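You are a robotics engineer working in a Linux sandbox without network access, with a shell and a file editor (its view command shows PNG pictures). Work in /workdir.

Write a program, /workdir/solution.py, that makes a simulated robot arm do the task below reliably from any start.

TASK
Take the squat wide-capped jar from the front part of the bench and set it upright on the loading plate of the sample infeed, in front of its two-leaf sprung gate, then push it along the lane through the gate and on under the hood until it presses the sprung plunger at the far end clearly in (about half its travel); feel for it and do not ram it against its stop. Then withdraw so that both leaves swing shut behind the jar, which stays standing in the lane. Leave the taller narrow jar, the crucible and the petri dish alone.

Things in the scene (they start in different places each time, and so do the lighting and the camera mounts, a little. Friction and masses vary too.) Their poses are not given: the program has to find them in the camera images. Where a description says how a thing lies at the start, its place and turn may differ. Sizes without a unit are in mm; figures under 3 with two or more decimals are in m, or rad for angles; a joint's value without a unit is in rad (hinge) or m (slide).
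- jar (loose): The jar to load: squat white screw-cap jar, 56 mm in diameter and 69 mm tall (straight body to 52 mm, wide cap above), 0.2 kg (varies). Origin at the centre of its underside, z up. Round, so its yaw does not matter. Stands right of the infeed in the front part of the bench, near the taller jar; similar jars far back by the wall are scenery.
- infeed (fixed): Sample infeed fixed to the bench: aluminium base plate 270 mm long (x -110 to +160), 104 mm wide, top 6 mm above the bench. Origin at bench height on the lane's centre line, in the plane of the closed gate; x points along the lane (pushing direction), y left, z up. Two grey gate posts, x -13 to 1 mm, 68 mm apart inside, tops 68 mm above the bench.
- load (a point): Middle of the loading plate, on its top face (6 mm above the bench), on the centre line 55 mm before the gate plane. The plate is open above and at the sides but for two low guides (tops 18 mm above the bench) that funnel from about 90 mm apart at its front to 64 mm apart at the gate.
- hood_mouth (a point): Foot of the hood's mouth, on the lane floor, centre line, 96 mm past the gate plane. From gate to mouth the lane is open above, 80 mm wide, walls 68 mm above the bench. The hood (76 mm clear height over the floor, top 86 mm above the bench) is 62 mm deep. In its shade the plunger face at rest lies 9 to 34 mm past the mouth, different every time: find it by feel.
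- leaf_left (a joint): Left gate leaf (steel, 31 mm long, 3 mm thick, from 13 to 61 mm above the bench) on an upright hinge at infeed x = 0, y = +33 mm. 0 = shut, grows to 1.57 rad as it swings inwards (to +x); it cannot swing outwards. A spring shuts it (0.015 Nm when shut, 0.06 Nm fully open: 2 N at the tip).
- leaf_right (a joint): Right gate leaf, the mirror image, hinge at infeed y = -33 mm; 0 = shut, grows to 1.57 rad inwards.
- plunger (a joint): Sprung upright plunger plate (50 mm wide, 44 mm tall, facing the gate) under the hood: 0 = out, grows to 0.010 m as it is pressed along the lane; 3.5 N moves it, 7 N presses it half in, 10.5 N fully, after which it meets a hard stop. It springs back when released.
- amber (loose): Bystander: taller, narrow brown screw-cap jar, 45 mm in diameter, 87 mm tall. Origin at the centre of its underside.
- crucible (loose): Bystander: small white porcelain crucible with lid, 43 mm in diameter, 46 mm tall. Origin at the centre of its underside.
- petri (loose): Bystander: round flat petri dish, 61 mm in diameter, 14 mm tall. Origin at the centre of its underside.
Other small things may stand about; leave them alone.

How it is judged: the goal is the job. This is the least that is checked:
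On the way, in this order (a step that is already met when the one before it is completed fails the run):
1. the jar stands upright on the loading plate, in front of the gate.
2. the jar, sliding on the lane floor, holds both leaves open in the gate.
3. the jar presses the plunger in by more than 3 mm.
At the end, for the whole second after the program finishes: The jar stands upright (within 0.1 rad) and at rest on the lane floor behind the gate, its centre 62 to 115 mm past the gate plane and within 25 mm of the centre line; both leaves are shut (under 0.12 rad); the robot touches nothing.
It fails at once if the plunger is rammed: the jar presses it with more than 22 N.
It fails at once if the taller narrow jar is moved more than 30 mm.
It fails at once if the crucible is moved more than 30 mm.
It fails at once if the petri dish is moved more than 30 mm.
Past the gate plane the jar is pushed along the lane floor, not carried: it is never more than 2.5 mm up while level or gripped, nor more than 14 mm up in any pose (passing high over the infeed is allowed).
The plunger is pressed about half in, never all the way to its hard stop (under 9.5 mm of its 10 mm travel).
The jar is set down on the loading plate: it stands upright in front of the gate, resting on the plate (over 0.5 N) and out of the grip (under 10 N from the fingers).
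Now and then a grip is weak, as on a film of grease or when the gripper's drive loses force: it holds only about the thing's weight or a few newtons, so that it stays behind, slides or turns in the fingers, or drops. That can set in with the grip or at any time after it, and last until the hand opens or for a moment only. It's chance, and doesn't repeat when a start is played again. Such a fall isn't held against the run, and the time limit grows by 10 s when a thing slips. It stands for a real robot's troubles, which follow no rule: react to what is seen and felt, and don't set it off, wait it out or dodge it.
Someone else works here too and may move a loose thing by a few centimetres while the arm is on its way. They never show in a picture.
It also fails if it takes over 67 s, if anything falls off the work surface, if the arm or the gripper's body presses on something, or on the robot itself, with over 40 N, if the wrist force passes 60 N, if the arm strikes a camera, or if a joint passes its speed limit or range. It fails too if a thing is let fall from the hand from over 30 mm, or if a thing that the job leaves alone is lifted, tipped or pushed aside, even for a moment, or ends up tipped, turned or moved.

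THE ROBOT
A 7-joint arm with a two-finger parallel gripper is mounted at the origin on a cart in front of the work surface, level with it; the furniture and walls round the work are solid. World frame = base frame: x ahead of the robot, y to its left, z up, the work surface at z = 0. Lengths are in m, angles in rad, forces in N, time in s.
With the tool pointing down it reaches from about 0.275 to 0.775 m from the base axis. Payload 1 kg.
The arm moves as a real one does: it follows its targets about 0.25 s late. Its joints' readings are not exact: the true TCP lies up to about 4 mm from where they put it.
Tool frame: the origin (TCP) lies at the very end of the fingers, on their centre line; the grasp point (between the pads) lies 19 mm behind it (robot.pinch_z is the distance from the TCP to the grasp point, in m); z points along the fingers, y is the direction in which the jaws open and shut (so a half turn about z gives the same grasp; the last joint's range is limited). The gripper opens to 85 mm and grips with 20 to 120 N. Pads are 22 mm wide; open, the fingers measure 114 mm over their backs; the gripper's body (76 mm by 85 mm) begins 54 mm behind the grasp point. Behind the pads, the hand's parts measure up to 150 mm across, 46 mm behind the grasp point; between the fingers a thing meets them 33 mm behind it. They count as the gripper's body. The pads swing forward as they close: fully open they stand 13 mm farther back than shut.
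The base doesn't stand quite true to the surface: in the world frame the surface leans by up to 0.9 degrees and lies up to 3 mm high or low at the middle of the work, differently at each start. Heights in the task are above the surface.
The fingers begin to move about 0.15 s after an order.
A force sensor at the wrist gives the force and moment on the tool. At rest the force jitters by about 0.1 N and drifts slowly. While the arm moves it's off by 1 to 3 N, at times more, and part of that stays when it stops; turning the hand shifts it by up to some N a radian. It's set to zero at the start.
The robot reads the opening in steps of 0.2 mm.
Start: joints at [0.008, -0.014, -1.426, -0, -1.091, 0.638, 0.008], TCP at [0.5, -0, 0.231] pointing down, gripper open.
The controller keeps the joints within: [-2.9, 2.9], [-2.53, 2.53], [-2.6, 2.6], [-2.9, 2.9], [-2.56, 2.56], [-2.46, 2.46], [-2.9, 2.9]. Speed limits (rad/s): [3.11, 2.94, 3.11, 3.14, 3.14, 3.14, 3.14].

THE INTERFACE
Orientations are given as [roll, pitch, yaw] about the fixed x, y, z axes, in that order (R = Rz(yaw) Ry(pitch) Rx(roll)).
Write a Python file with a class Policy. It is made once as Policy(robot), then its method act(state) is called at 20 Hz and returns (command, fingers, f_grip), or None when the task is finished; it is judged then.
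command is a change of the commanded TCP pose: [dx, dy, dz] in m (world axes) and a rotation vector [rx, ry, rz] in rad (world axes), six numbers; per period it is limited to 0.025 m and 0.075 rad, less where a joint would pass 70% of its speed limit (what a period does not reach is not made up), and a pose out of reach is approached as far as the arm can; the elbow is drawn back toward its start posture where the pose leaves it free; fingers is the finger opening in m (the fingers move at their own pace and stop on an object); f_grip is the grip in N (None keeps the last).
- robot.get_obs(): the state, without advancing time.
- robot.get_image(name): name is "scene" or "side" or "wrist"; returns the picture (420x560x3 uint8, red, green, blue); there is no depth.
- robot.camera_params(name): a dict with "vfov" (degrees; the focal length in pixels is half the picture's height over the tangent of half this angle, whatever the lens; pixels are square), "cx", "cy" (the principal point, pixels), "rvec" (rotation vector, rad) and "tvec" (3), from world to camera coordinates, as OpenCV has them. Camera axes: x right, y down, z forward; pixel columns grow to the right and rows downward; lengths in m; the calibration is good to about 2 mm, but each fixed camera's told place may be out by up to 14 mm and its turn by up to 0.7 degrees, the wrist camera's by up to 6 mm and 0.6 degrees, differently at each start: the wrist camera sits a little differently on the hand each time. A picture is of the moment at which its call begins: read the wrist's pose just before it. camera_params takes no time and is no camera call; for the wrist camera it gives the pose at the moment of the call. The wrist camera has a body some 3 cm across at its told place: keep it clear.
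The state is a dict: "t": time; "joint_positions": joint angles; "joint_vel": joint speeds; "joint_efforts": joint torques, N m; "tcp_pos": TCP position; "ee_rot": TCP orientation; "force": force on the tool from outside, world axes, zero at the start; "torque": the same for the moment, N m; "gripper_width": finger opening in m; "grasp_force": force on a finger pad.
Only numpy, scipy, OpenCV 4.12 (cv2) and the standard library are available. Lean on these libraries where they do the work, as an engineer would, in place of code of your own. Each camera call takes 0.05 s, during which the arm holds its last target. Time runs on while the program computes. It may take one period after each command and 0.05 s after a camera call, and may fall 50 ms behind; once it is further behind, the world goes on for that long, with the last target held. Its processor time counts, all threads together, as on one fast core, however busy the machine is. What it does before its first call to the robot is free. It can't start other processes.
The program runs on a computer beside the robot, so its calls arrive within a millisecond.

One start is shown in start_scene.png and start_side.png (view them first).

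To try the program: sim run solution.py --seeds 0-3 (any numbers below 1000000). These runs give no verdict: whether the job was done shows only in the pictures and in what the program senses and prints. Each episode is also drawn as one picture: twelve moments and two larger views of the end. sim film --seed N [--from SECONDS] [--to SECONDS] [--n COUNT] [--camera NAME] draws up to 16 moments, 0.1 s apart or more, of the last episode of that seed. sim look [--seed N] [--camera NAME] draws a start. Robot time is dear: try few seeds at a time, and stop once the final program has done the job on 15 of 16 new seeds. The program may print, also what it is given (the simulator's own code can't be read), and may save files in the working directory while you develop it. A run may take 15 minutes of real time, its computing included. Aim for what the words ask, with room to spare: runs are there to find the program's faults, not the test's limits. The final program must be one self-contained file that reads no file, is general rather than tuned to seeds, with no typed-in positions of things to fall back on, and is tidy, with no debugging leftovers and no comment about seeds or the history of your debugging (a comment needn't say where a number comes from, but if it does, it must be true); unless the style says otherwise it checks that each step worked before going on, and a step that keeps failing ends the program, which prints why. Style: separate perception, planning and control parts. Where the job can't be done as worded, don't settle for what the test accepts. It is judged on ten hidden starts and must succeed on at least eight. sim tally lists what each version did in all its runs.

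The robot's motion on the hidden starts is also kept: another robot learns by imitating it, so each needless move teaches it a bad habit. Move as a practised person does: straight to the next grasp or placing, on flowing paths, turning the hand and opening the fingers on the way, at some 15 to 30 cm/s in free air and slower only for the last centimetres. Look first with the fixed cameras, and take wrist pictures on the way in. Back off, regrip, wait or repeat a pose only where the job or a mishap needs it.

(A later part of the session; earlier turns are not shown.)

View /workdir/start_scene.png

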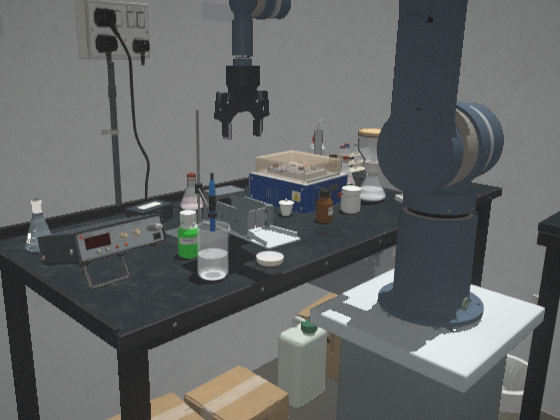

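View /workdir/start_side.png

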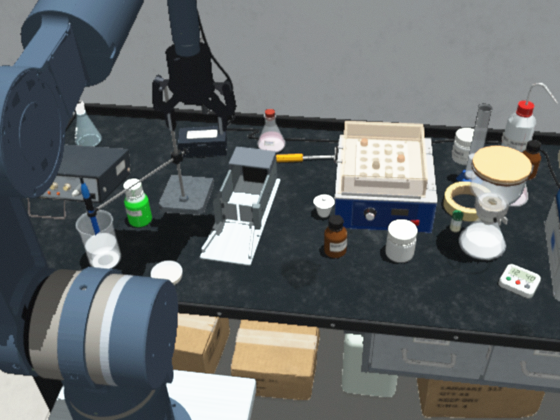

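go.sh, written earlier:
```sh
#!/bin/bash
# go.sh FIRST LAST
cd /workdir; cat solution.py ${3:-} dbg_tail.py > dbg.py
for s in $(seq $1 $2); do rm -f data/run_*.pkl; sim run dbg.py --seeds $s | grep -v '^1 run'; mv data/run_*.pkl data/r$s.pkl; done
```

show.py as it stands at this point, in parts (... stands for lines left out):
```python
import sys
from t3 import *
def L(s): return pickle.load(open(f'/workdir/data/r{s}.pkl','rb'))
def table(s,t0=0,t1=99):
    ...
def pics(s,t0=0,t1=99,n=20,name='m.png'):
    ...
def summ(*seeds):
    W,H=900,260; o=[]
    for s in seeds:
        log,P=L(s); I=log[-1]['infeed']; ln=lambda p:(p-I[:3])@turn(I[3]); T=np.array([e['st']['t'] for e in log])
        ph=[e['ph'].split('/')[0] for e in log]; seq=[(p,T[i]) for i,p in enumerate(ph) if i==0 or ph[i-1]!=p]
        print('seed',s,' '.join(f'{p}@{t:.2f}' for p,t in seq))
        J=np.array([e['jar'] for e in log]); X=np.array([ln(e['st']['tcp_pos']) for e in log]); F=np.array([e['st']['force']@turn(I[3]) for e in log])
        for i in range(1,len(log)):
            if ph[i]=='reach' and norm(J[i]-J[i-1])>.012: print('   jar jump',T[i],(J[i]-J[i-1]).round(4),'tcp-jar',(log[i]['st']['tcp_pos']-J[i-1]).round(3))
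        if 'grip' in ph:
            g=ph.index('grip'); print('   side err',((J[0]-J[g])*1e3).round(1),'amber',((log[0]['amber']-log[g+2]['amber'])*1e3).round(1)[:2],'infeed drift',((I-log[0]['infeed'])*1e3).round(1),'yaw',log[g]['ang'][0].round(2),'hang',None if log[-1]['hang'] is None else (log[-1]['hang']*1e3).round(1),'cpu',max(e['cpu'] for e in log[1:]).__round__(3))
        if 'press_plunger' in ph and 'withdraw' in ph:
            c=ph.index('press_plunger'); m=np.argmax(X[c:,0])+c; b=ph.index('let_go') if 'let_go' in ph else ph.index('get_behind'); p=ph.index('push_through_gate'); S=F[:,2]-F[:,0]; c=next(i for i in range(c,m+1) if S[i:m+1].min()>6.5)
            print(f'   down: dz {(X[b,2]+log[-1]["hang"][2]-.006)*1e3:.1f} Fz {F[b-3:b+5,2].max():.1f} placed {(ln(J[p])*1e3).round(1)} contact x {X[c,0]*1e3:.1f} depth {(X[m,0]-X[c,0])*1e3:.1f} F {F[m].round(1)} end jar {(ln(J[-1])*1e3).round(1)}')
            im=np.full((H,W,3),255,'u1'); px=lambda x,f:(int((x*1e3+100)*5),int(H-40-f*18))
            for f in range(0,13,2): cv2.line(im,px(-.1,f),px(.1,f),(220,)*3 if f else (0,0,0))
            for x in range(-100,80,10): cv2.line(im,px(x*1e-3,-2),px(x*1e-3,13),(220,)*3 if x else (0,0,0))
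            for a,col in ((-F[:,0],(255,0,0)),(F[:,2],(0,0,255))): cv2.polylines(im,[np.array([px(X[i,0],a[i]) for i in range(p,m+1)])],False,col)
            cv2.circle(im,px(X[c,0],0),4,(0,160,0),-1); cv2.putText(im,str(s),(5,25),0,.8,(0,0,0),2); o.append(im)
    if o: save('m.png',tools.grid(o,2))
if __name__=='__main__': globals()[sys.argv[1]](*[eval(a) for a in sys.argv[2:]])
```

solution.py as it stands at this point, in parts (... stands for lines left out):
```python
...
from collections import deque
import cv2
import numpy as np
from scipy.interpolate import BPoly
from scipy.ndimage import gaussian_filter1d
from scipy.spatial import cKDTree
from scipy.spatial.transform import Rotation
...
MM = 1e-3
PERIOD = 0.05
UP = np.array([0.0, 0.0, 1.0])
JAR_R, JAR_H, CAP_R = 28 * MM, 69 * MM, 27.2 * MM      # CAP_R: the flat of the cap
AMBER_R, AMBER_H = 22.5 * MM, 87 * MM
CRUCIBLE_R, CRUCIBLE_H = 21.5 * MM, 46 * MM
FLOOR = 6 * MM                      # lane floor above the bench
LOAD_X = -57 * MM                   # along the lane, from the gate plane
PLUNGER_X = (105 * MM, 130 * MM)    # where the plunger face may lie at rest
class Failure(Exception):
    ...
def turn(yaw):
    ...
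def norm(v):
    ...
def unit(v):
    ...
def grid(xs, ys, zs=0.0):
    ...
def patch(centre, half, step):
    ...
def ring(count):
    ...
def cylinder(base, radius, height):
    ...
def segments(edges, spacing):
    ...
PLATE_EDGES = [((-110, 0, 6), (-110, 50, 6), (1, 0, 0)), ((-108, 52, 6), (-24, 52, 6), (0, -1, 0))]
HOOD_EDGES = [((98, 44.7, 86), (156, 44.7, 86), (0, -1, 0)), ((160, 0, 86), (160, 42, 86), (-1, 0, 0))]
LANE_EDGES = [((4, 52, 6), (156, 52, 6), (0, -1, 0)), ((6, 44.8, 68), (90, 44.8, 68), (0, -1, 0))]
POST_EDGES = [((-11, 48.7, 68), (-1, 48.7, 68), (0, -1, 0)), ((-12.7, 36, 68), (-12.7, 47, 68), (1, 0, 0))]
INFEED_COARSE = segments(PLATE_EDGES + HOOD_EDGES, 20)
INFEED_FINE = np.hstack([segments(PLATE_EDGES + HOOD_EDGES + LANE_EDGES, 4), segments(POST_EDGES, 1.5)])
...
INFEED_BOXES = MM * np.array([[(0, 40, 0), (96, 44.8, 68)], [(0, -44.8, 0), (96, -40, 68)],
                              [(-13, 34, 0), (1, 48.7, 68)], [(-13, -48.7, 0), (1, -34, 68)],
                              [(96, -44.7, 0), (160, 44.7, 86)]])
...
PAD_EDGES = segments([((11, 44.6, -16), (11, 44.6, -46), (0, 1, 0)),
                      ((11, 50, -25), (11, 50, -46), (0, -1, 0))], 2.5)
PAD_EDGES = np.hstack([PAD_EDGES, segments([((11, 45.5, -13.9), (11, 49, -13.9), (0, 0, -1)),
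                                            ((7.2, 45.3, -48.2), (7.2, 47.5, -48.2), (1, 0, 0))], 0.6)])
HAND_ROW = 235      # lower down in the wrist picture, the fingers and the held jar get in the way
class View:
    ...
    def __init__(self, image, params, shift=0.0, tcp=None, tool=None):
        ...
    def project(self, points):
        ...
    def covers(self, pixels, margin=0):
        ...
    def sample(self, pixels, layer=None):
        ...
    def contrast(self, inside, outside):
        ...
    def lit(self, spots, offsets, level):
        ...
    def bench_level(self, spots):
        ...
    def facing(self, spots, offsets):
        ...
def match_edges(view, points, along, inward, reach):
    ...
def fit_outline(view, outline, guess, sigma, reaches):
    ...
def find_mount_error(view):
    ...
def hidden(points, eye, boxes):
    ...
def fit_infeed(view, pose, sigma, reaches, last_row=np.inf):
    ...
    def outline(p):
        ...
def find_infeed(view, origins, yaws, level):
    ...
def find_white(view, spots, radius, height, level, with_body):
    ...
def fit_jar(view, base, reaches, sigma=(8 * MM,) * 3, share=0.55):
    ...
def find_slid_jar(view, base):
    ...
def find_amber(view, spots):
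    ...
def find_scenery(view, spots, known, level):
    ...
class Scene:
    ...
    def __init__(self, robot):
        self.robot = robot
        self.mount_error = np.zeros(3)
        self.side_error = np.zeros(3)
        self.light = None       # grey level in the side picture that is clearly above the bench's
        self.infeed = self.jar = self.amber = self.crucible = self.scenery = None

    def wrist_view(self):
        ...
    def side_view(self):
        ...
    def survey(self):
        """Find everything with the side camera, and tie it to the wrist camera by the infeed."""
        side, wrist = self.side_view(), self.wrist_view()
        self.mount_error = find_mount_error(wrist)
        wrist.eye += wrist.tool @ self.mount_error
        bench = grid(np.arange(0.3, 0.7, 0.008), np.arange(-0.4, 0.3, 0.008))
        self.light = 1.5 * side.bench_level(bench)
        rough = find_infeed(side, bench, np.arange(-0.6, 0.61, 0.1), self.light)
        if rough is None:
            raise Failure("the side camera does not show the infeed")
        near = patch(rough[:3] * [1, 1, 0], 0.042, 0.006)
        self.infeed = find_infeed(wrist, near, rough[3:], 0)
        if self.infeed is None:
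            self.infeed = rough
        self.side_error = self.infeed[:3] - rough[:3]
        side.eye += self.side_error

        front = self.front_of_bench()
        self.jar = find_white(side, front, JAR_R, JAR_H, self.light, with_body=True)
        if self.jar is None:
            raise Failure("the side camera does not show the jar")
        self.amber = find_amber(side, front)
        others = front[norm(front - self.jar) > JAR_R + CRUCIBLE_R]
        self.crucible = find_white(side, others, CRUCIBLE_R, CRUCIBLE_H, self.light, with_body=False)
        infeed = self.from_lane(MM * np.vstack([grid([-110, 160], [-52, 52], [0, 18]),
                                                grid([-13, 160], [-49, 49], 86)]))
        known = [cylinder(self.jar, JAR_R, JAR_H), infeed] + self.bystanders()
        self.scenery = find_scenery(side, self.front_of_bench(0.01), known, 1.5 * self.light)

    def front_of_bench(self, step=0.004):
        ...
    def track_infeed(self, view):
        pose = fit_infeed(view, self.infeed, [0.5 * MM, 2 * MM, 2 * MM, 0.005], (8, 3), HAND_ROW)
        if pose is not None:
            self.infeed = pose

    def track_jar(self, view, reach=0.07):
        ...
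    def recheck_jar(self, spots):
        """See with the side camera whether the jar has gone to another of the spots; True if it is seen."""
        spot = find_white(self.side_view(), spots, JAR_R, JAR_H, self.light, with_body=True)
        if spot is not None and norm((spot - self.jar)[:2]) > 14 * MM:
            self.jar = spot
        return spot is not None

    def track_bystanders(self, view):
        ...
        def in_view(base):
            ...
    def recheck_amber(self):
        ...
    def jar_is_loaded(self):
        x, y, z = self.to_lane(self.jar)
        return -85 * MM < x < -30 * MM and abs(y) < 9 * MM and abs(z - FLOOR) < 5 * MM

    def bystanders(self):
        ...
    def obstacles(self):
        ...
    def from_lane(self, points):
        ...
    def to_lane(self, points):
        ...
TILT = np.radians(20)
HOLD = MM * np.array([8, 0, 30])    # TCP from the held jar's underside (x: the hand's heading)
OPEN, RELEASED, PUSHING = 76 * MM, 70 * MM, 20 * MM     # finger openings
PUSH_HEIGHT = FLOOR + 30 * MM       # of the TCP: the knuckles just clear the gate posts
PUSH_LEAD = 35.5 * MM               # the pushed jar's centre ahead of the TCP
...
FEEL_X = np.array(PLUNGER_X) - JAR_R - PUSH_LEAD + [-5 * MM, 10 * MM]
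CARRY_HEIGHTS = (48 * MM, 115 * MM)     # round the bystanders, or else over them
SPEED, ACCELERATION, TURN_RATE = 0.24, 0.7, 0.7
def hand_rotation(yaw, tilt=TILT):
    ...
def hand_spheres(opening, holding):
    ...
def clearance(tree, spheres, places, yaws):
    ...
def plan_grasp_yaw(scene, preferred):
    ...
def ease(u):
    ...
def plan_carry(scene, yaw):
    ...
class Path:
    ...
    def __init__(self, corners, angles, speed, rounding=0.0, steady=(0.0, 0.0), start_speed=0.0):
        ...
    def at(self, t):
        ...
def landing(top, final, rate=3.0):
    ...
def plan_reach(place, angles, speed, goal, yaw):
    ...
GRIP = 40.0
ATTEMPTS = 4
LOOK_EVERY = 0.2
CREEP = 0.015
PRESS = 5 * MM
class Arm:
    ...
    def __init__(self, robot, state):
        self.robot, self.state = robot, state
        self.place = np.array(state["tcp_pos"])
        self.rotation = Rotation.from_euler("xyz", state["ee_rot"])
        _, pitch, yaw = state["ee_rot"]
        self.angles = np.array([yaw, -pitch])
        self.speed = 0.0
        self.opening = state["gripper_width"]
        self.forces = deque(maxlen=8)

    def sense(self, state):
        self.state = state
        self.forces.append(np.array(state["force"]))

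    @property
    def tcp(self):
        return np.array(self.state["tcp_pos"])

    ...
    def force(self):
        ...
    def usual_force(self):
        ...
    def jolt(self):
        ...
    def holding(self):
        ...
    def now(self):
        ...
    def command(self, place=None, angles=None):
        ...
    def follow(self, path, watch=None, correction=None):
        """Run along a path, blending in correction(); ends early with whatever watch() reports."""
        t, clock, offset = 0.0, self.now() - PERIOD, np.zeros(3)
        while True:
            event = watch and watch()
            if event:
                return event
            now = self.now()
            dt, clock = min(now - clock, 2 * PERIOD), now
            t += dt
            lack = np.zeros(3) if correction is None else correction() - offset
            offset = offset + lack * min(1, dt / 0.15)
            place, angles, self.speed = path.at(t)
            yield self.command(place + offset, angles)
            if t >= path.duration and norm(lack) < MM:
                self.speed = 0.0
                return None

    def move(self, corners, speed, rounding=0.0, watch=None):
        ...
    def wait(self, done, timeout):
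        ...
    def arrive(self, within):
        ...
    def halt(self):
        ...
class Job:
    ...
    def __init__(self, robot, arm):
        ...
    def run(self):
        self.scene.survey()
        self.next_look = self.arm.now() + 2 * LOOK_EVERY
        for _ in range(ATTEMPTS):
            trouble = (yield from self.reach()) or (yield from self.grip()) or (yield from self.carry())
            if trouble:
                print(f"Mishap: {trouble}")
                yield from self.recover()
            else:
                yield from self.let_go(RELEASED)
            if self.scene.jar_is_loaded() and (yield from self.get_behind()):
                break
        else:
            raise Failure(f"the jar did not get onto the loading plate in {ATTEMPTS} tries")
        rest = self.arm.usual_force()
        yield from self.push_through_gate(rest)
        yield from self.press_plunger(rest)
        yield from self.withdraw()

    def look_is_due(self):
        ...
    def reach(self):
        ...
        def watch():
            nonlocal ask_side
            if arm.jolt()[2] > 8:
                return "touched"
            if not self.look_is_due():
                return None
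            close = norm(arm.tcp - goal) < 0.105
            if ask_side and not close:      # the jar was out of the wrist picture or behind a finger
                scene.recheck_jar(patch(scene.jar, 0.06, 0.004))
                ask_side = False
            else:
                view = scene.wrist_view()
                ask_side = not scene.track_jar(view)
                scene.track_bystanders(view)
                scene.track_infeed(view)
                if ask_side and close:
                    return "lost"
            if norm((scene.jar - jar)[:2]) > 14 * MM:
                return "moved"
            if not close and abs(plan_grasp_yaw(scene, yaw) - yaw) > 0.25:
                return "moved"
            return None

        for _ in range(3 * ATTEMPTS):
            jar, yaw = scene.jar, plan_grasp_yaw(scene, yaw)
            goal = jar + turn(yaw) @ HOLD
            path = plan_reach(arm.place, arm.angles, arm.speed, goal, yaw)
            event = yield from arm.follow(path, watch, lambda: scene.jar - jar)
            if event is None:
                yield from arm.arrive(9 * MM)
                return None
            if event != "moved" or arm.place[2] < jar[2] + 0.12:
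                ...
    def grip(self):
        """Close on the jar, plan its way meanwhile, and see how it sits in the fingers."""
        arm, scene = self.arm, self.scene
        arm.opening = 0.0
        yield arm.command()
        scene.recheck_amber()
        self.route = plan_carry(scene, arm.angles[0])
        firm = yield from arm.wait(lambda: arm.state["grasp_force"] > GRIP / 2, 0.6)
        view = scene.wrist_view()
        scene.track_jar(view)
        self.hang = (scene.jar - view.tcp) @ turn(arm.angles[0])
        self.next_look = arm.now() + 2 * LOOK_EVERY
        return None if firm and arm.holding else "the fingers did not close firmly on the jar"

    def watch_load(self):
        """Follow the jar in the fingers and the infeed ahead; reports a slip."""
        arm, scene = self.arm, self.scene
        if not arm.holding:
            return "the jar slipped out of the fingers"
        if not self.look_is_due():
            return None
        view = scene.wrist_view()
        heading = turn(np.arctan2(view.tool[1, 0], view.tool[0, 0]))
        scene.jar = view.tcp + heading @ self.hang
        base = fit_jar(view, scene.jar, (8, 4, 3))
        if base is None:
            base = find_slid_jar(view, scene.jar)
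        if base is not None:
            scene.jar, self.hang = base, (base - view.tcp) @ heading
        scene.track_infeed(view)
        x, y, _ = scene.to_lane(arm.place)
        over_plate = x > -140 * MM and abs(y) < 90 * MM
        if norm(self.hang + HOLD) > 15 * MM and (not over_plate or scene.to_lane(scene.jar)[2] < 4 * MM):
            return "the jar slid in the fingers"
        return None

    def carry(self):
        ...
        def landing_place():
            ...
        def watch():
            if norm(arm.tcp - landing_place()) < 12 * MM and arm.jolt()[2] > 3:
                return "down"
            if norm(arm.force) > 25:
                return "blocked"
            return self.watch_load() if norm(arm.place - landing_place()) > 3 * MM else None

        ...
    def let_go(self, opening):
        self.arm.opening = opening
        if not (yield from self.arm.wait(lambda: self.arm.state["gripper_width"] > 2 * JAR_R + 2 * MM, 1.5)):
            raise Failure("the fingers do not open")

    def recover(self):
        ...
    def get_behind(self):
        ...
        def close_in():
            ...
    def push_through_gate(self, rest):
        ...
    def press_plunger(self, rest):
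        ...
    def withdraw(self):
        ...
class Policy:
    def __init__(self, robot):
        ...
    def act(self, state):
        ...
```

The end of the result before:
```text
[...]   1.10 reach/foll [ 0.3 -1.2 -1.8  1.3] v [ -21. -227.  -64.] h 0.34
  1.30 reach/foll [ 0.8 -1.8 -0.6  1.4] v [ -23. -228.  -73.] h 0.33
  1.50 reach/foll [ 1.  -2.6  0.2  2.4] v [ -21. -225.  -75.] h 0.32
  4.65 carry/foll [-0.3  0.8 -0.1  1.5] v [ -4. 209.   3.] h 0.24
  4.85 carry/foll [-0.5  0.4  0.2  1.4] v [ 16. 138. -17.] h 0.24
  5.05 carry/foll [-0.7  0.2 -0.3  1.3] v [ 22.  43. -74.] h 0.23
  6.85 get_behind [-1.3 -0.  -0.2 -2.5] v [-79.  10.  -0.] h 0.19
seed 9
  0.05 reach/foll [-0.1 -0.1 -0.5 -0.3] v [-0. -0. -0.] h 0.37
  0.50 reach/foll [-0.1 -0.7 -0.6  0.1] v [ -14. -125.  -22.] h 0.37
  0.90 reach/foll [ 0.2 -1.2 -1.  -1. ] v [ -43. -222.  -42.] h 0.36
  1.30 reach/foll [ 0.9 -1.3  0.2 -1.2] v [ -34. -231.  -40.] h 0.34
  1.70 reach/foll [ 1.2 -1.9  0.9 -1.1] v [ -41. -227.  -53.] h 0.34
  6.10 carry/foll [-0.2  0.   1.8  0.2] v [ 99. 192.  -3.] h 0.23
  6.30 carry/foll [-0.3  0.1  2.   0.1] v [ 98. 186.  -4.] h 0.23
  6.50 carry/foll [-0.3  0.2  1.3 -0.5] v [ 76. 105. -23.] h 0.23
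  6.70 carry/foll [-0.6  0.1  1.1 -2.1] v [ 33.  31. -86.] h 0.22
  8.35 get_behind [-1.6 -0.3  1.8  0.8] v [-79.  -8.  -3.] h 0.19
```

```bash
cd /workdir; python3 - <<'E'
s=open('solution.py').read()
def rep(a,b):
    global s
    assert s.count(a)==1,(s.count(a),a); s=s.replace(a,b)
rep("[0.5 * MM, 2 * MM, 2 * MM, 0.005], (8, 3), HAND_ROW)","[0.5 * MM, 2 * MM, 2 * MM, 0.005], (18, 8, 3), HAND_ROW)")
rep('''                scene.track_bystanders(view)
                scene.track_infeed(view)
''','''                scene.track_bystanders(view)
''')
rep('''        scene.track_infeed(view)
        x, y, _ =''','''        if arm.pace < 0.13:     # any faster, the picture is too blurred
            scene.track_infeed(view)
        x, y, _ =''')
rep('''        self.speed = 0.0
        self.opening''','''        self.speed = self.pace = 0.0        # the TCP's speed as commanded and as measured
        self.opening''')
rep('''    def sense(self, state):
''','''    def sense(self, state):
        self.pace = norm(state["tcp_pos"] - self.tcp) / max(state["t"] - self.state["t"], PERIOD)
''')
rep('''            if norm(arm.tcp - landing_place()) < 12 * MM and arm.jolt()[2] > 3:
''','''            lowering = arm.place[2] < arm.tcp[2] - MM and norm(arm.tcp - landing_place()) < 12 * MM
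            if lowering and arm.jolt()[2] > 3:
''')
rep('''                yield from self.let_go(RELEASED)
''','''                yield from self.let_go(RELEASED)
''')
rep('''        self.arm.opening = opening
        if not (yield from self.arm.wait(lambda: self.arm.state["gripper_width"] > 2 * JAR_R + 2 * MM, 1.5)):
''','''        """Open the fingers, and use the still moment for a sharp look at the gate."""
        arm, scene = self.arm, self.scene
        arm.opening = opening
        yield arm.command()
        if arm.pace < 0.05:
            scene.track_infeed(scene.wrist_view())
        if not (yield from arm.wait(lambda: arm.state["gripper_width"] > 2 * JAR_R + 2 * MM, 1.5)):
''')
rep('''        view = scene.wrist_view()
        scene.track_infeed(view)
        scene.track_jar(view)
''','''        scene.track_jar(scene.wrist_view())
''')
rep("abs(z - FLOOR) < 5 * MM","abs(z - FLOOR) < 8 * MM")
rep("arm.place[2] < jar[2] + 0.12:","arm.place[2] < jar[2] + 0.1:")
rep('''        if spot is not None and norm((spot - self.jar)[:2]) > 14 * MM:
            self.jar = spot
        return spot is not None
''','''        if spot is None:
            return False
        if min(norm((spot - known)[:2]) for known in (self.jar, self.jar_in_side)) > 12 * MM:
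            self.jar = spot
        self.jar_in_side = spot
        return True
''')
rep("        self.jar = find_white(side, front,","        self.jar = self.jar_in_side = find_white(side, front,")
rep("self.crucible = self.scenery = None\n","self.crucible = self.scenery = None\n        self.jar_in_side = None     # where the side camera, which is less exact, last put the jar\n")
open('solution.py','w').write(s)
s=open('show.py').read()
s=s.replace("if __name__","""def motion(*seeds):
    o=[]
    for s in seeds:
        log,P=L(s); T=np.array([e['st']['t'] for e in log]); X=np.array([e['st']['tcp_pos'] for e in log]); V=norm(np.gradient(X,T,axis=0))
        im=np.full((300,1800,3),255,'u1'); pl=lambda a,b,c:cv2.polylines(im,[np.c_[a,b].astype('i4')],False,c,1,cv2.LINE_AA)
        for t in range(22): cv2.line(im,(t*40,0),(t*40,300),(225,)*3)
        for v in (0,100,200): cv2.line(im,(0,290-v),(860,290-v),(200,)*3)
        pl(T*40,290-V*1e3,(255,0,0)); pl(T*40,290-np.array([e['st']['gripper_width'] for e in log])*1e3,(0,150,0))
        pl(880-X[:,1]*800,290-X[:,2]*1e3,(0,0,255)); pl(1350-X[:,1]*800,290-(X[:,0]-.3)*800,(0,0,0))
        a=log[-1]['amber']; cv2.circle(im,(int(1350-a[1]*800),int(290-(a[0]-.3)*800)),18,(160,80,0),-1)
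        cv2.putText(im,str(s),(800,25),0,.8,(0,0,0),2); o.append(im)
    save('m2.png',np.vstack(o))
if __name__""")
open('show.py','w').write(s)
E
./go.sh 11 11; ./go.sh 15 19;  python3 show.py summ 11 15 16 17 18 19; python3 show.py motion 9 11 15 16 17 18
```

View /workdir/m2.png

```text
seed 11: ran (13.5 s)
  peaks (forces smoothed over 0.04 s; joint_speed as a share of its limit): {'wrist_N': 10.61, 'joint_speed': 0.21}
seed 11 drawn, picture: /workdir/pics/film_42_11.png
seed 15: ran (11.85 s)
  peaks (forces smoothed over 0.04 s; joint_speed as a share of its limit): {'wrist_N': 11.86, 'joint_speed': 0.29}
seed 15 drawn, picture: /workdir/pics/film_43_15.png
seed 16: ran (15.4 s)
  peaks (forces smoothed over 0.04 s; joint_speed as a share of its limit): {'wrist_N': 9.39, 'joint_speed': 0.22}; upsets: ['jar was moved 20 mm at 0.9 s']
  printed:
    Mishap: the jar slid in the fingers
seed 16 drawn, picture: /workdir/pics/film_44_16.png
seed 17: ran (16.75 s)
  peaks (forces smoothed over 0.04 s; joint_speed as a share of its limit): {'wrist_N': 11.47, 'joint_speed': 0.35}
  printed:
    Stopped: the plunger does not give
seed 17 drawn, picture: /workdir/pics/film_45_17.png
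seed 18: ran (15.4 s)
  peaks (forces smoothed over 0.04 s; joint_speed as a share of its limit): {'wrist_N': 10.58, 'joint_speed': 0.23}; upsets: ['jar was moved 35 mm at 2.1 s']
seed 18 drawn, picture: /workdir/pics/film_46_18.png
seed 19: ran (12.75 s)
  peaks (forces smoothed over 0.04 s; joint_speed as a share of its limit): {'wrist_N': 10.35, 'joint_speed': 0.2}
seed 19 drawn, picture: /workdir/pics/film_47_19.png
seed 11 reach@0.00 grip@2.90 carry@3.25 let_go@6.15 get_behind@6.35 push_through_gate@7.15 press_plunger@9.05 withdraw@11.00 @12.15
   side err [ 7.5 -4.7  2.7] amber [12.7 -3. ] infeed drift [-1.   0.7 -1.2 -4.7] yaw -0.0 hang [ -8.7   0.2 -31.3] cpu 0.062
   down: dz -0.9 Fz 7.9 placed [-55.5  -1.6   5.4] contact x 57.0 depth 4.9 F [-8.3 -0.1  7. ] end jar [91.9  1.1  6. ]
seed 15 reach@0.00 grip@2.25 carry@2.60 let_go@4.95 get_behind@5.15 push_through_gate@5.95 press_plunger@7.85 withdraw@9.35 @10.50
   side err [3.2 1.7 2.6] amber [0. 0.] infeed drift [ 1.3 -1.4 -0.3  2.6] yaw 0.08 hang [ -8.8  -0.  -31.6] cpu 0.052
   down: dz -0.3 Fz 6.9 placed [-55.7  -1.1   5.7] contact x 50.0 depth 5.0 F [-9.3 -0.1  8. ] end jar [83.8  1.4  6. ]
seed 16 reach@0.00 grip@2.40 carry@2.75 recover@3.40 reach@4.65 grip@6.05 carry@6.40 let_go@8.95 get_behind@9.15 push_through_gate@9.95 press_plunger@11.85 withdraw@12.90 @14.05
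   jar jump 0.9 [ 0.0189 -0.0054 -0.0016] tcp-jar [0.052 0.147 0.203]
   jar jump 4.65 [-0.0167  0.0031  0.0008] tcp-jar [0.021 0.02  0.156]
   side err [-14.1   4.4  -1.4] amber [0. 0.] infeed drift [ 0.7  0.7  0.8 -1.8] yaw 0.02 hang [ -8.9   0.  -32.5] cpu 0.057
   down: dz -0.3 Fz 9.7 placed [-54.8  -1.5   4.4] contact x 43.7 depth 5.1 F [-7.7 -0.1  3.7] end jar [79.9  1.2  5.9]
seed 17 reach@0.00 grip@2.85 carry@3.20 let_go@6.45 get_behind@6.65 push_through_gate@7.45 press_plunger@9.35 @15.45
   side err [4.9 2.2 4.7] amber [ 3.  -1.5] infeed drift [-0.6 -0.   0.4  1.6] yaw 0.25 hang [ -8.7  -0.1 -32.4] cpu 0.052
seed 18 reach@0.00 grip@3.35 carry@3.70 let_go@7.30 get_behind@7.50 push_through_gate@8.30 press_plunger@10.20 withdraw@12.90 @14.05
   jar jump 2.1 [ 0.0283  0.011  -0.0002] tcp-jar [0.02  0.109 0.17 ]
   side err [-28.6 -12.9   2.1] amber [ 6.  -1.5] infeed drift [-0.2 -0.9  1.7  7.1] yaw -0.14 hang [ -9.   -0.  -31.6] cpu 0.07
   down: dz -1.7 Fz 8.3 placed [-55.5  -0.8   3.1] contact x 68.1 depth 4.8 F [-7.7 -0.2  7.2] end jar [101.1  -0.8   6. ]
seed 19 reach@0.00 grip@2.65 carry@3.00 let_go@5.85 get_behind@6.05 push_through_gate@6.85 press_plunger@8.75 withdraw@10.25 @11.40
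   side err [8.9 2.6 4.4] amber [10.  2.] infeed drift [-3.1 -1.2  0.5  6.1] yaw -0.16 hang [ -9.   -0.2 -31.1] cpu 0.055
   down: dz -2.2 Fz 3.1 placed [-57.2  -1.    2.6] contact x 51.1 depth 4.8 F [-8.  -0.8  6.4] end jar [87.1 -0.9  6. ]
```

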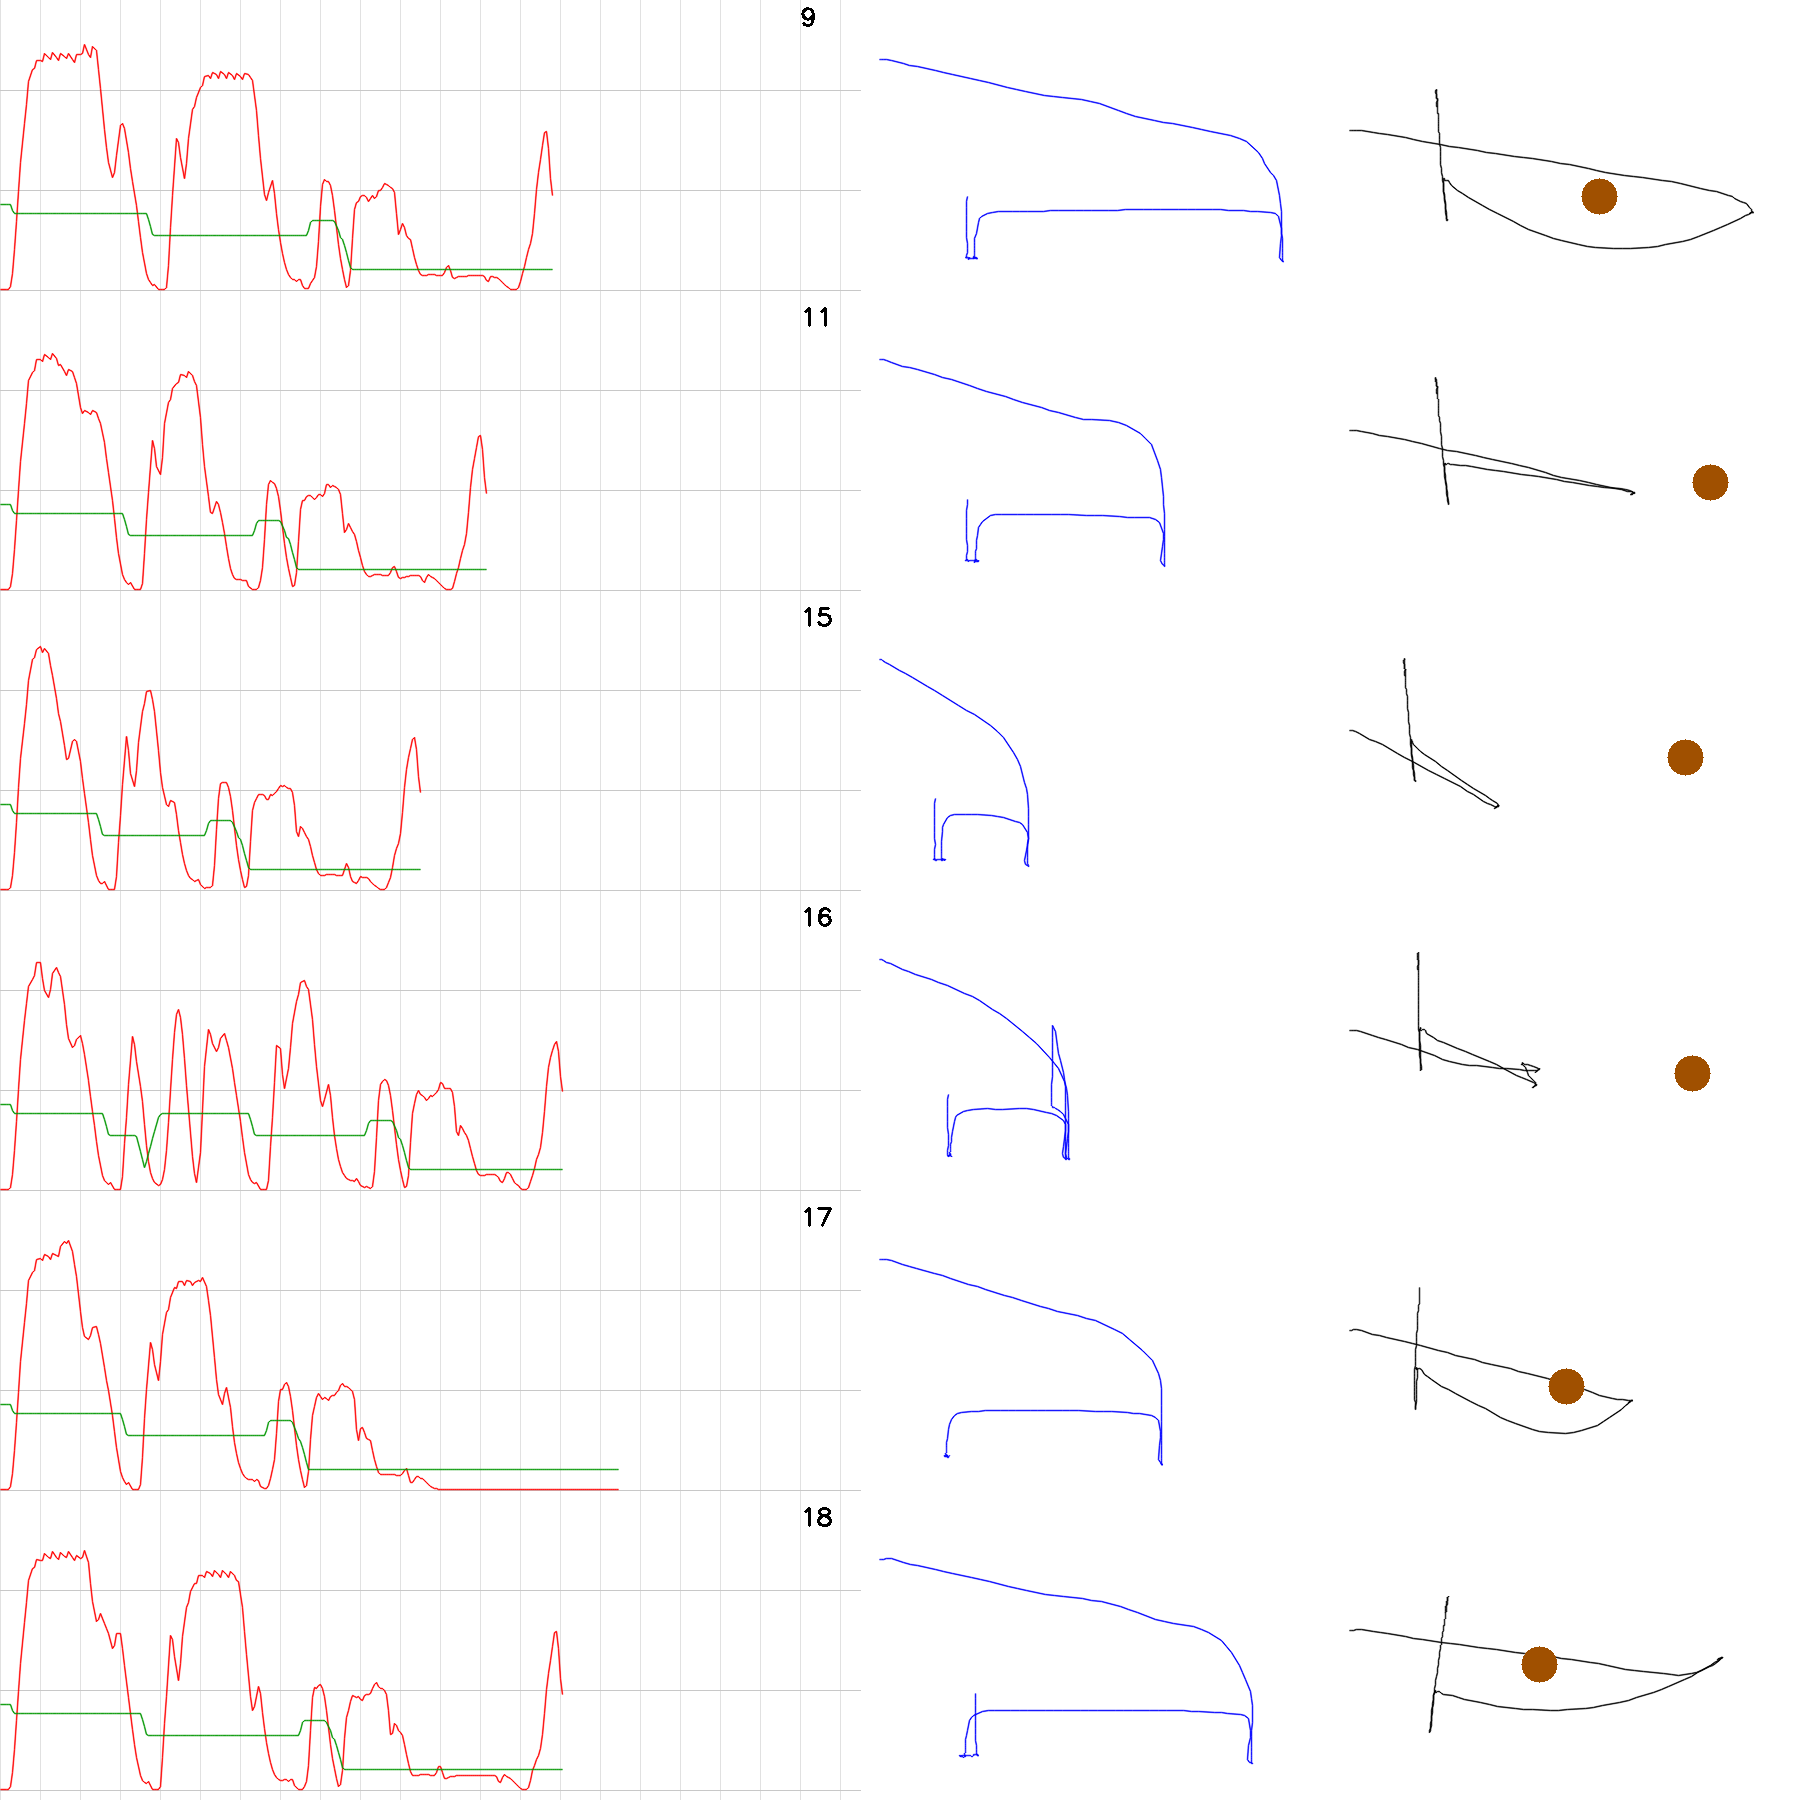

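```bash
cd /workdir; python3 show.py table 17 9.6 11.3 | cut -c1-112; python3 show.py table 17 15.2 16 | cut -c1-112; python3 show.py table 16 2.6 4.8 | cut -c1-140; python3 show.py pics 16 2.5 6.5 15
```

View /workdir/m.png

```text
 9.60 press_plunger    c  42.0    0.0   36.0 p  37.0   -1.6   36.6 F  -3.6   -0.1   -0.2 w20.0 g  2 J -55.7   -3
 9.65 press_plunger    c  42.8    0.0   36.0 p  37.8   -1.6   36.6 F  -3.3   -0.0   -0.5 w20.0 g  2 J -55.7   -3
 9.70 press_plunger    c  43.5    0.0   36.0 p  38.6   -1.6   36.6 F  -3.3    0.2   -0.5 w20.0 g  2 J -55.7   -3
 9.75 press_plunger    c  44.3    0.0   36.0 p  39.4   -1.6   36.7 F  -3.1    0.7   -0.5 w20.0 g  2 J -55.7   -3
 9.80 press_plunger    c  45.0    0.0   36.0 p  40.2   -1.6   36.7 F  -3.3    0.1   -0.5 w20.0 g  2 J -55.7   -3
 9.85 press_plunger    c  45.8    0.0   36.0 p  40.9   -1.6   36.6 F  -3.0    0.4   -0.1 w20.0 g  2 J -55.7   -3
 9.90 press_plunger    c  46.5    0.0   36.0 p  41.7   -1.6   36.6 F  -3.4    0.1    0.1 w20.0 g  2 J -55.7   -3
 9.95 press_plunger    c  47.3    0.0   36.0 p  42.4   -1.6   36.6 F  -3.4    0.0   -0.0 w20.0 g  2 J -55.7   -3
10.00 press_plunger    c  48.0    0.0   36.0 p  43.2   -1.6   36.6 F  -3.7    0.1    0.4 w20.0 g  2 J -55.7   -3
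10.05 press_plunger    c  48.8    0.0   36.0 p  43.9   -1.6   36.6 F  -3.6    0.9    0.0 w20.0 g  2 J -55.7   -3
10.10 press_plunger    c  49.5    0.0   36.0 p  44.8   -1.6   36.6 F  -2.5    1.7   -0.6 w20.0 g  1 J -55.7   -3
10.15 press_plunger    c  50.3    0.0   36.0 p  45.8   -1.6   36.8 F  -2.2    2.1   -0.5 w20.0 g  1 J -55.7   -3
10.20 press_plunger    c  51.0    0.0   36.0 p  46.9   -1.6   37.0 F  -1.3    1.0    0.1 w20.0 g  1 J -55.7   -3
10.25 press_plunger    c  51.8    0.0   36.0 p  47.3   -1.5   36.8 F  -2.8    1.4    0.2 w20.0 g  1 J -55.7   -3
10.30 press_plunger    c  52.5    0.0   36.0 p  47.6   -1.4   36.7 F  -3.9    0.6    1.0 w20.0 g  2 J -55.7   -3
10.35 press_plunger    c  53.3    0.0   36.0 p  48.0   -1.5   36.5 F  -5.6    0.9    2.6 w20.0 g  2 J -55.7   -3
10.40 press_plunger    c  54.0    0.0   36.0 p  48.6   -1.6   36.4 F  -6.0    0.8    3.1 w20.0 g  3 J -55.7   -3
10.45 press_plunger    c  54.2    0.0   36.0 p  49.3   -1.6   36.4 F  -6.0    0.9    2.5 w20.0 g  3 J -55.7   -3
10.50 press_plunger    c  54.2    0.0   36.0 p  49.9   -1.6   36.3 F  -6.7    1.1    3.2 w20.0 g  3 J -55.7   -3
10.55 press_plunger    c  54.2    0.0   36.0 p  50.5   -1.5   36.3 F  -6.9    0.9    4.1 w20.0 g  3 J -55.7   -3
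10.60 press_plunger    c  54.2    0.0   36.0 p  51.0   -1.5   36.3 F  -7.7    1.3    4.6 w20.0 g  4 J -55.7   -3
10.65 press_plunger    c  54.2    0.0   36.0 p  51.4   -1.5   36.3 F  -7.9    1.2    4.7 w20.0 g  4 J -55.7   -3
10.70 press_plunger    c  54.2    0.0   36.0 p  51.7   -1.5   36.2 F  -8.1    1.2    5.1 w20.0 g  4 J -55.7   -3
10.75 press_plunger    c  54.2    0.0   36.0 p  51.9   -1.5   36.2 F  -8.4    1.4    5.2 w20.0 g  4 J -55.7   -3
10.80 press_plunger    c  54.2    0.0   36.0 p  52.1   -1.4   36.2 F  -8.8    1.5    5.3 w20.0 g  4 J -55.7   -3
10.85 press_plunger    c  54.2    0.0   36.0 p  52.2   -1.4   36.2 F  -8.7    1.3    5.3 w20.0 g  4 J -55.7   -3
10.90 press_plunger    c  54.2    0.0   36.0 p  52.2   -1.4   36.2 F  -8.6    1.1    5.4 w20.0 g  4 J -55.7   -3
10.95 press_plunger    c  54.2    0.0   36.0 p  52.3   -1.4   36.2 F  -8.8    1.3    5.4 w20.0 g  4 J -55.7   -3
11.00 press_plunger    c  54.2    0.0   36.0 p  52.3   -1.4   36.2 F  -8.6    1.4    5.3 w20.0 g  4 J -55.7   -3
11.05 press_plunger    c  54.2    0.0   36.0 p  52.3   -1.4   36.2 F  -8.7    1.3    5.3 w20.0 g  4 J -55.7   -3
11.10 press_plunger    c  54.2    0.0   36.0 p  52.3   -1.4   36.2 F  -8.6    1.4    5.5 w20.0 g  4 J -55.7   -3
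11.15 press_plunger    c  54.2    0.0   36.0 p  52.4   -1.4   36.2 F  -8.7    1.4    5.4 w20.0 g  4 J -55.7   -3
11.20 press_plunger    c  54.2    0.0   36.0 p  52.4   -1.4   36.2 F  -8.7    1.4    5.5 w20.0 g  4 J -55.7   -3
11.25 press_plunger    c  54.2    0.0   36.0 p  52.4   -1.4   36.2 F  -8.7    1.3    5.5 w20.0 g  4 J -55.7   -3
11.30 press_plunger    c  54.2    0.0   36.0 p  52.4   -1.4   36.2 F  -8.6    1.5    5.5 w20.0 g  4 J -55.7   -3
15.20 press_plunger    c  54.2    0.0   36.0 p  52.4   -1.4   36.2 F  -8.8    1.3    5.7 w20.0 g  4 J -55.7   -3
15.25 press_plunger    c  54.2    0.0   36.0 p  52.4   -1.4   36.2 F  -8.9    1.5    5.6 w20.0 g  4 J -55.7   -3
15.30 press_plunger    c  54.2    0.0   36.0 p  52.4   -1.4   36.2 F  -9.0    1.4    5.5 w20.0 g  4 J -55.7   -3
15.35 press_plunger    c  54.2    0.0   36.0 p  52.4   -1.4   36.2 F  -8.9    1.4    5.5 w20.0 g  4 J -55.7   -3
15.40 press_plunger/ha c  52.4   -1.4   36.2 p  52.4   -1.4   36.2 F  -8.6    1.4    5.5 w20.0 g  4 J -55.7   -3
15.45                  c  52.4   -1.4   36.2 p  52.4   -1.4   36.2 F  -8.9    1.3    5.5 w20.0 g  4 J -55.7   -3
 2.60 grip/wait        c-100.6 -147.6   31.4 p-100.1 -147.7   34.1 F   0.0    0.1   -0.0 w70.3 g  0 J-108.6 -147.6    1.4 I 547.9  -86.8   -
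 2.65 grip/wait        c-100.6 -147.6   31.4 p-100.0 -147.8   33.7 F  -0.1   -0.0   -0.1 w63.2 g  0 J-108.6 -147.6    1.4 I 547.9  -86.8   -
 2.70 grip/wait        c-100.6 -147.6   31.4 p-100.0 -147.8   33.4 F   0.3   -0.1    0.1 w55.8 g  0 J-108.6 -147.6    1.4 I 547.9  -86.8   -
 2.75 carry/follow     c-100.6 -147.6   32.3 p -99.5 -148.0   33.6 F  -1.3    0.5    6.9 w54.1 g 41 J-108.2 -148.0    1.4 I 547.9  -86.8   -
 2.85 carry/follow     c-100.6 -147.6   34.9 p -99.4 -148.1   33.6 F  -1.2    0.8    6.4 w54.1 g 41 J-108.2 -148.0    1.4 I 547.9  -86.8   -
 2.90 carry/follow     c-100.5 -147.6   39.3 p -99.4 -148.1   33.5 F  -0.2    0.7    1.8 w54.1 g 42 J-108.2 -148.0    1.4 I 547.9  -86.8   -
 2.95 carry/follow     c-100.4 -147.6   45.4 p -99.5 -148.1   33.5 F   0.6   -0.1   -1.5 w54.2 g 33 J-108.2 -148.0    1.4 I 547.9  -86.8   -
 3.00 carry/follow     c-100.3 -147.6   53.3 p -99.5 -148.1   33.5 F  -0.2   -0.4   -0.7 w54.6 g 13 J-108.2 -148.0    1.4 I 547.9  -86.8   -
 3.05 carry/follow     c-100.2 -147.5   62.1 p -99.5 -148.1   33.5 F   0.3   -0.5   -1.0 w54.6 g 12 J-108.2 -148.0    1.4 I 547.9  -86.8   -
 3.10 carry/follow     c -99.9 -147.0   69.3 p-100.3 -147.1   33.7 F   0.4   -0.5   -1.3 w54.6 g 12 J-108.2 -148.0    1.4 I 547.9  -86.8   -
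 3.15 carry/follow     c -99.4 -145.7   74.6 p-102.2 -144.7   35.2 F   0.1    0.1   -1.6 w54.6 g 11 J-108.2 -148.0    1.4 I 547.9  -86.8   -
 3.20 carry/follow     c -97.4 -139.6   83.8 p-103.2 -143.7   39.4 F  -1.6    0.3   -0.5 w54.6 g 11 J-111.7 -144.0    1.5 I 547.9  -86.8   -
 3.30 carry/follow     c -95.4 -134.0   85.5 p-101.6 -146.2   54.1 F   0.2    0.6   -1.0 w54.6 g  8 J-111.7 -144.0    1.5 I 547.9  -86.8   -
 3.35 carry/follow     c -92.9 -126.6   86.2 p-100.0 -147.3   61.6 F  -0.6   -0.5    0.3 w54.6 g  6 J-111.7 -144.0    1.5 I 547.9  -86.8   -
 3.40 recover/let_go   c -92.9 -126.6   86.2 p -98.6 -146.7   68.3 F   0.4   -1.1    0.1 w53.5 g  9 J-112.3 -146.8    1.2 I 547.9  -86.8   -
 3.50 recover/let_go/w c -92.9 -126.6   86.2 p -95.7 -140.7   78.1 F  -0.8   -1.3    0.9 w38.7 g  0 J-112.3 -146.8    1.2 I 547.9  -86.8   -
 3.55 recover/let_go/w c -92.9 -126.6   86.2 p -94.7 -136.7   80.9 F   0.4    0.2    0.4 w30.8 g  0 J-112.3 -146.8    1.2 I 547.9  -86.8   -
 3.60 recover/let_go/w c -92.9 -126.6   86.2 p -93.8 -133.5   82.8 F   0.0   -0.2    0.7 w22.7 g  0 J-112.3 -146.8    1.2 I 547.9  -86.8   -
 3.65 recover/let_go/w c -92.9 -126.6   86.2 p -93.2 -131.2   84.1 F  -0.4   -0.4    0.1 w28.6 g  0 J-112.3 -146.8    1.2 I 547.9  -86.8   -
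 3.70 recover/let_go/w c -92.9 -126.6   86.2 p -92.9 -129.7   84.9 F  -0.1    0.0    0.4 w36.2 g  0 J-112.3 -146.8    1.2 I 547.9  -86.8   -
 3.75 recover/let_go/w c -92.9 -126.6   86.2 p -92.8 -128.7   85.3 F   0.1    0.1    0.2 w43.5 g  0 J-112.3 -146.8    1.2 I 547.9  -86.8   -
 3.80 recover/let_go/w c -92.9 -126.6   86.2 p -92.8 -128.1   85.6 F   0.1   -0.3    0.2 w51.0 g  0 J-112.3 -146.8    1.2 I 547.9  -86.8   -
 3.85 recover/move/fol c -92.9 -126.6   87.2 p -92.8 -127.7   85.8 F   0.0   -0.4    0.4 w58.4 g  0 J-112.3 -146.8    0.0 I 547.9  -86.8   -
 3.95 recover/move/fol c -92.9 -126.6   89.7 p -92.8 -127.3   86.1 F   0.1   -0.3    0.1 w72.5 g  0 J-112.3 -146.8    0.0 I 547.9  -86.8   -
 4.00 recover/move/fol c -92.9 -126.6   94.1 p -92.8 -127.1   86.3 F  -0.1   -0.4   -0.1 w75.9 g  0 J-112.3 -146.8    0.0 I 547.9  -86.8   -
 4.05 recover/move/fol c -92.9 -126.6  100.2 p -93.0 -126.9   86.4 F  -0.2   -0.2   -0.4 w76.1 g  0 J-112.3 -146.8    0.0 I 547.9  -86.8   -
 4.10 recover/move/fol c -92.9 -126.6  108.1 p -93.4 -126.5   86.9 F  -0.1   -0.2   -0.6 w76.1 g  0 J-112.3 -146.8    0.0 I 547.9  -86.8   -
 4.15 recover/move/fol c -92.9 -126.6  117.7 p -93.7 -126.1   88.2 F  -0.1   -0.2   -0.9 w76.1 g  0 J-112.3 -146.8    0.0 I 547.9  -86.8   -
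 4.20 recover/move/fol c -92.9 -126.6  128.9 p -93.9 -125.9   90.8 F   0.1   -0.6   -0.4 w76.1 g  0 J-112.3 -146.8    0.0 I 547.9  -86.8   -
 4.25 recover/move/fol c -92.9 -126.6  139.3 p -93.8 -125.9   94.9 F  -1.0    0.5   -0.0 w76.1 g  0 J-112.3 -146.8    0.0 I 547.9  -86.8   -
 4.30 recover/move/fol c -92.9 -126.6  148.2 p -93.6 -126.0  100.7 F  -0.2   -0.4   -0.2 w76.1 g  0 J-112.3 -146.8    0.0 I 547.9  -86.8   -
 4.35 recover/move/fol c -92.9 -126.6  155.9 p -93.2 -126.2  108.0 F   0.3    0.8   -0.6 w76.1 g  0 J-112.3 -146.8    0.0 I 547.9  -86.8   -
 4.40 recover/move/fol c -92.9 -126.6  162.0 p -92.6 -126.5  116.4 F  -1.2   -0.4   -0.5 w76.1 g  0 J-112.3 -146.8    0.0 I 547.9  -86.8   -
 4.45 recover/move/fol c -92.9 -126.6  166.4 p -92.0 -126.9  125.4 F  -0.2   -0.5    0.6 w76.1 g  0 J-112.3 -146.8    0.0 I 547.9  -86.8   -
 4.50 recover/move/fol c -92.9 -126.6  169.0 p -91.5 -127.3  134.4 F  -0.3   -0.7    0.6 w76.1 g  0 J-112.3 -146.8    0.0 I 547.9  -86.8   -
 4.55 recover/move/fol c -92.9 -126.6  170.0 p -91.1 -127.6  142.7 F   1.0    0.2    1.2 w76.1 g  0 J-112.3 -146.8    0.0 I 547.9  -86.8   -
 4.60 recover/move/fol c -92.9 -126.6  170.0 p -90.9 -127.7  149.9 F   0.3   -1.6   -0.4 w76.1 g  0 J-112.3 -146.8    0.0 I 547.9  -86.8   -
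 4.65 reach/follow     c -94.2 -127.5  166.9 p -90.9 -127.7  155.8 F  -0.8   -0.2    0.2 w76.1 g  0 J-128.8 -143.4    0.8 I 547.9  -86.8   -
 4.80 reach/follow     c -95.9 -128.5  163.1 p -91.7 -127.2  165.4 F   0.6   -0.1    0.8 w76.1 g  0 J-128.8 -143.4    0.8 I 547.9  -86.8   -
```

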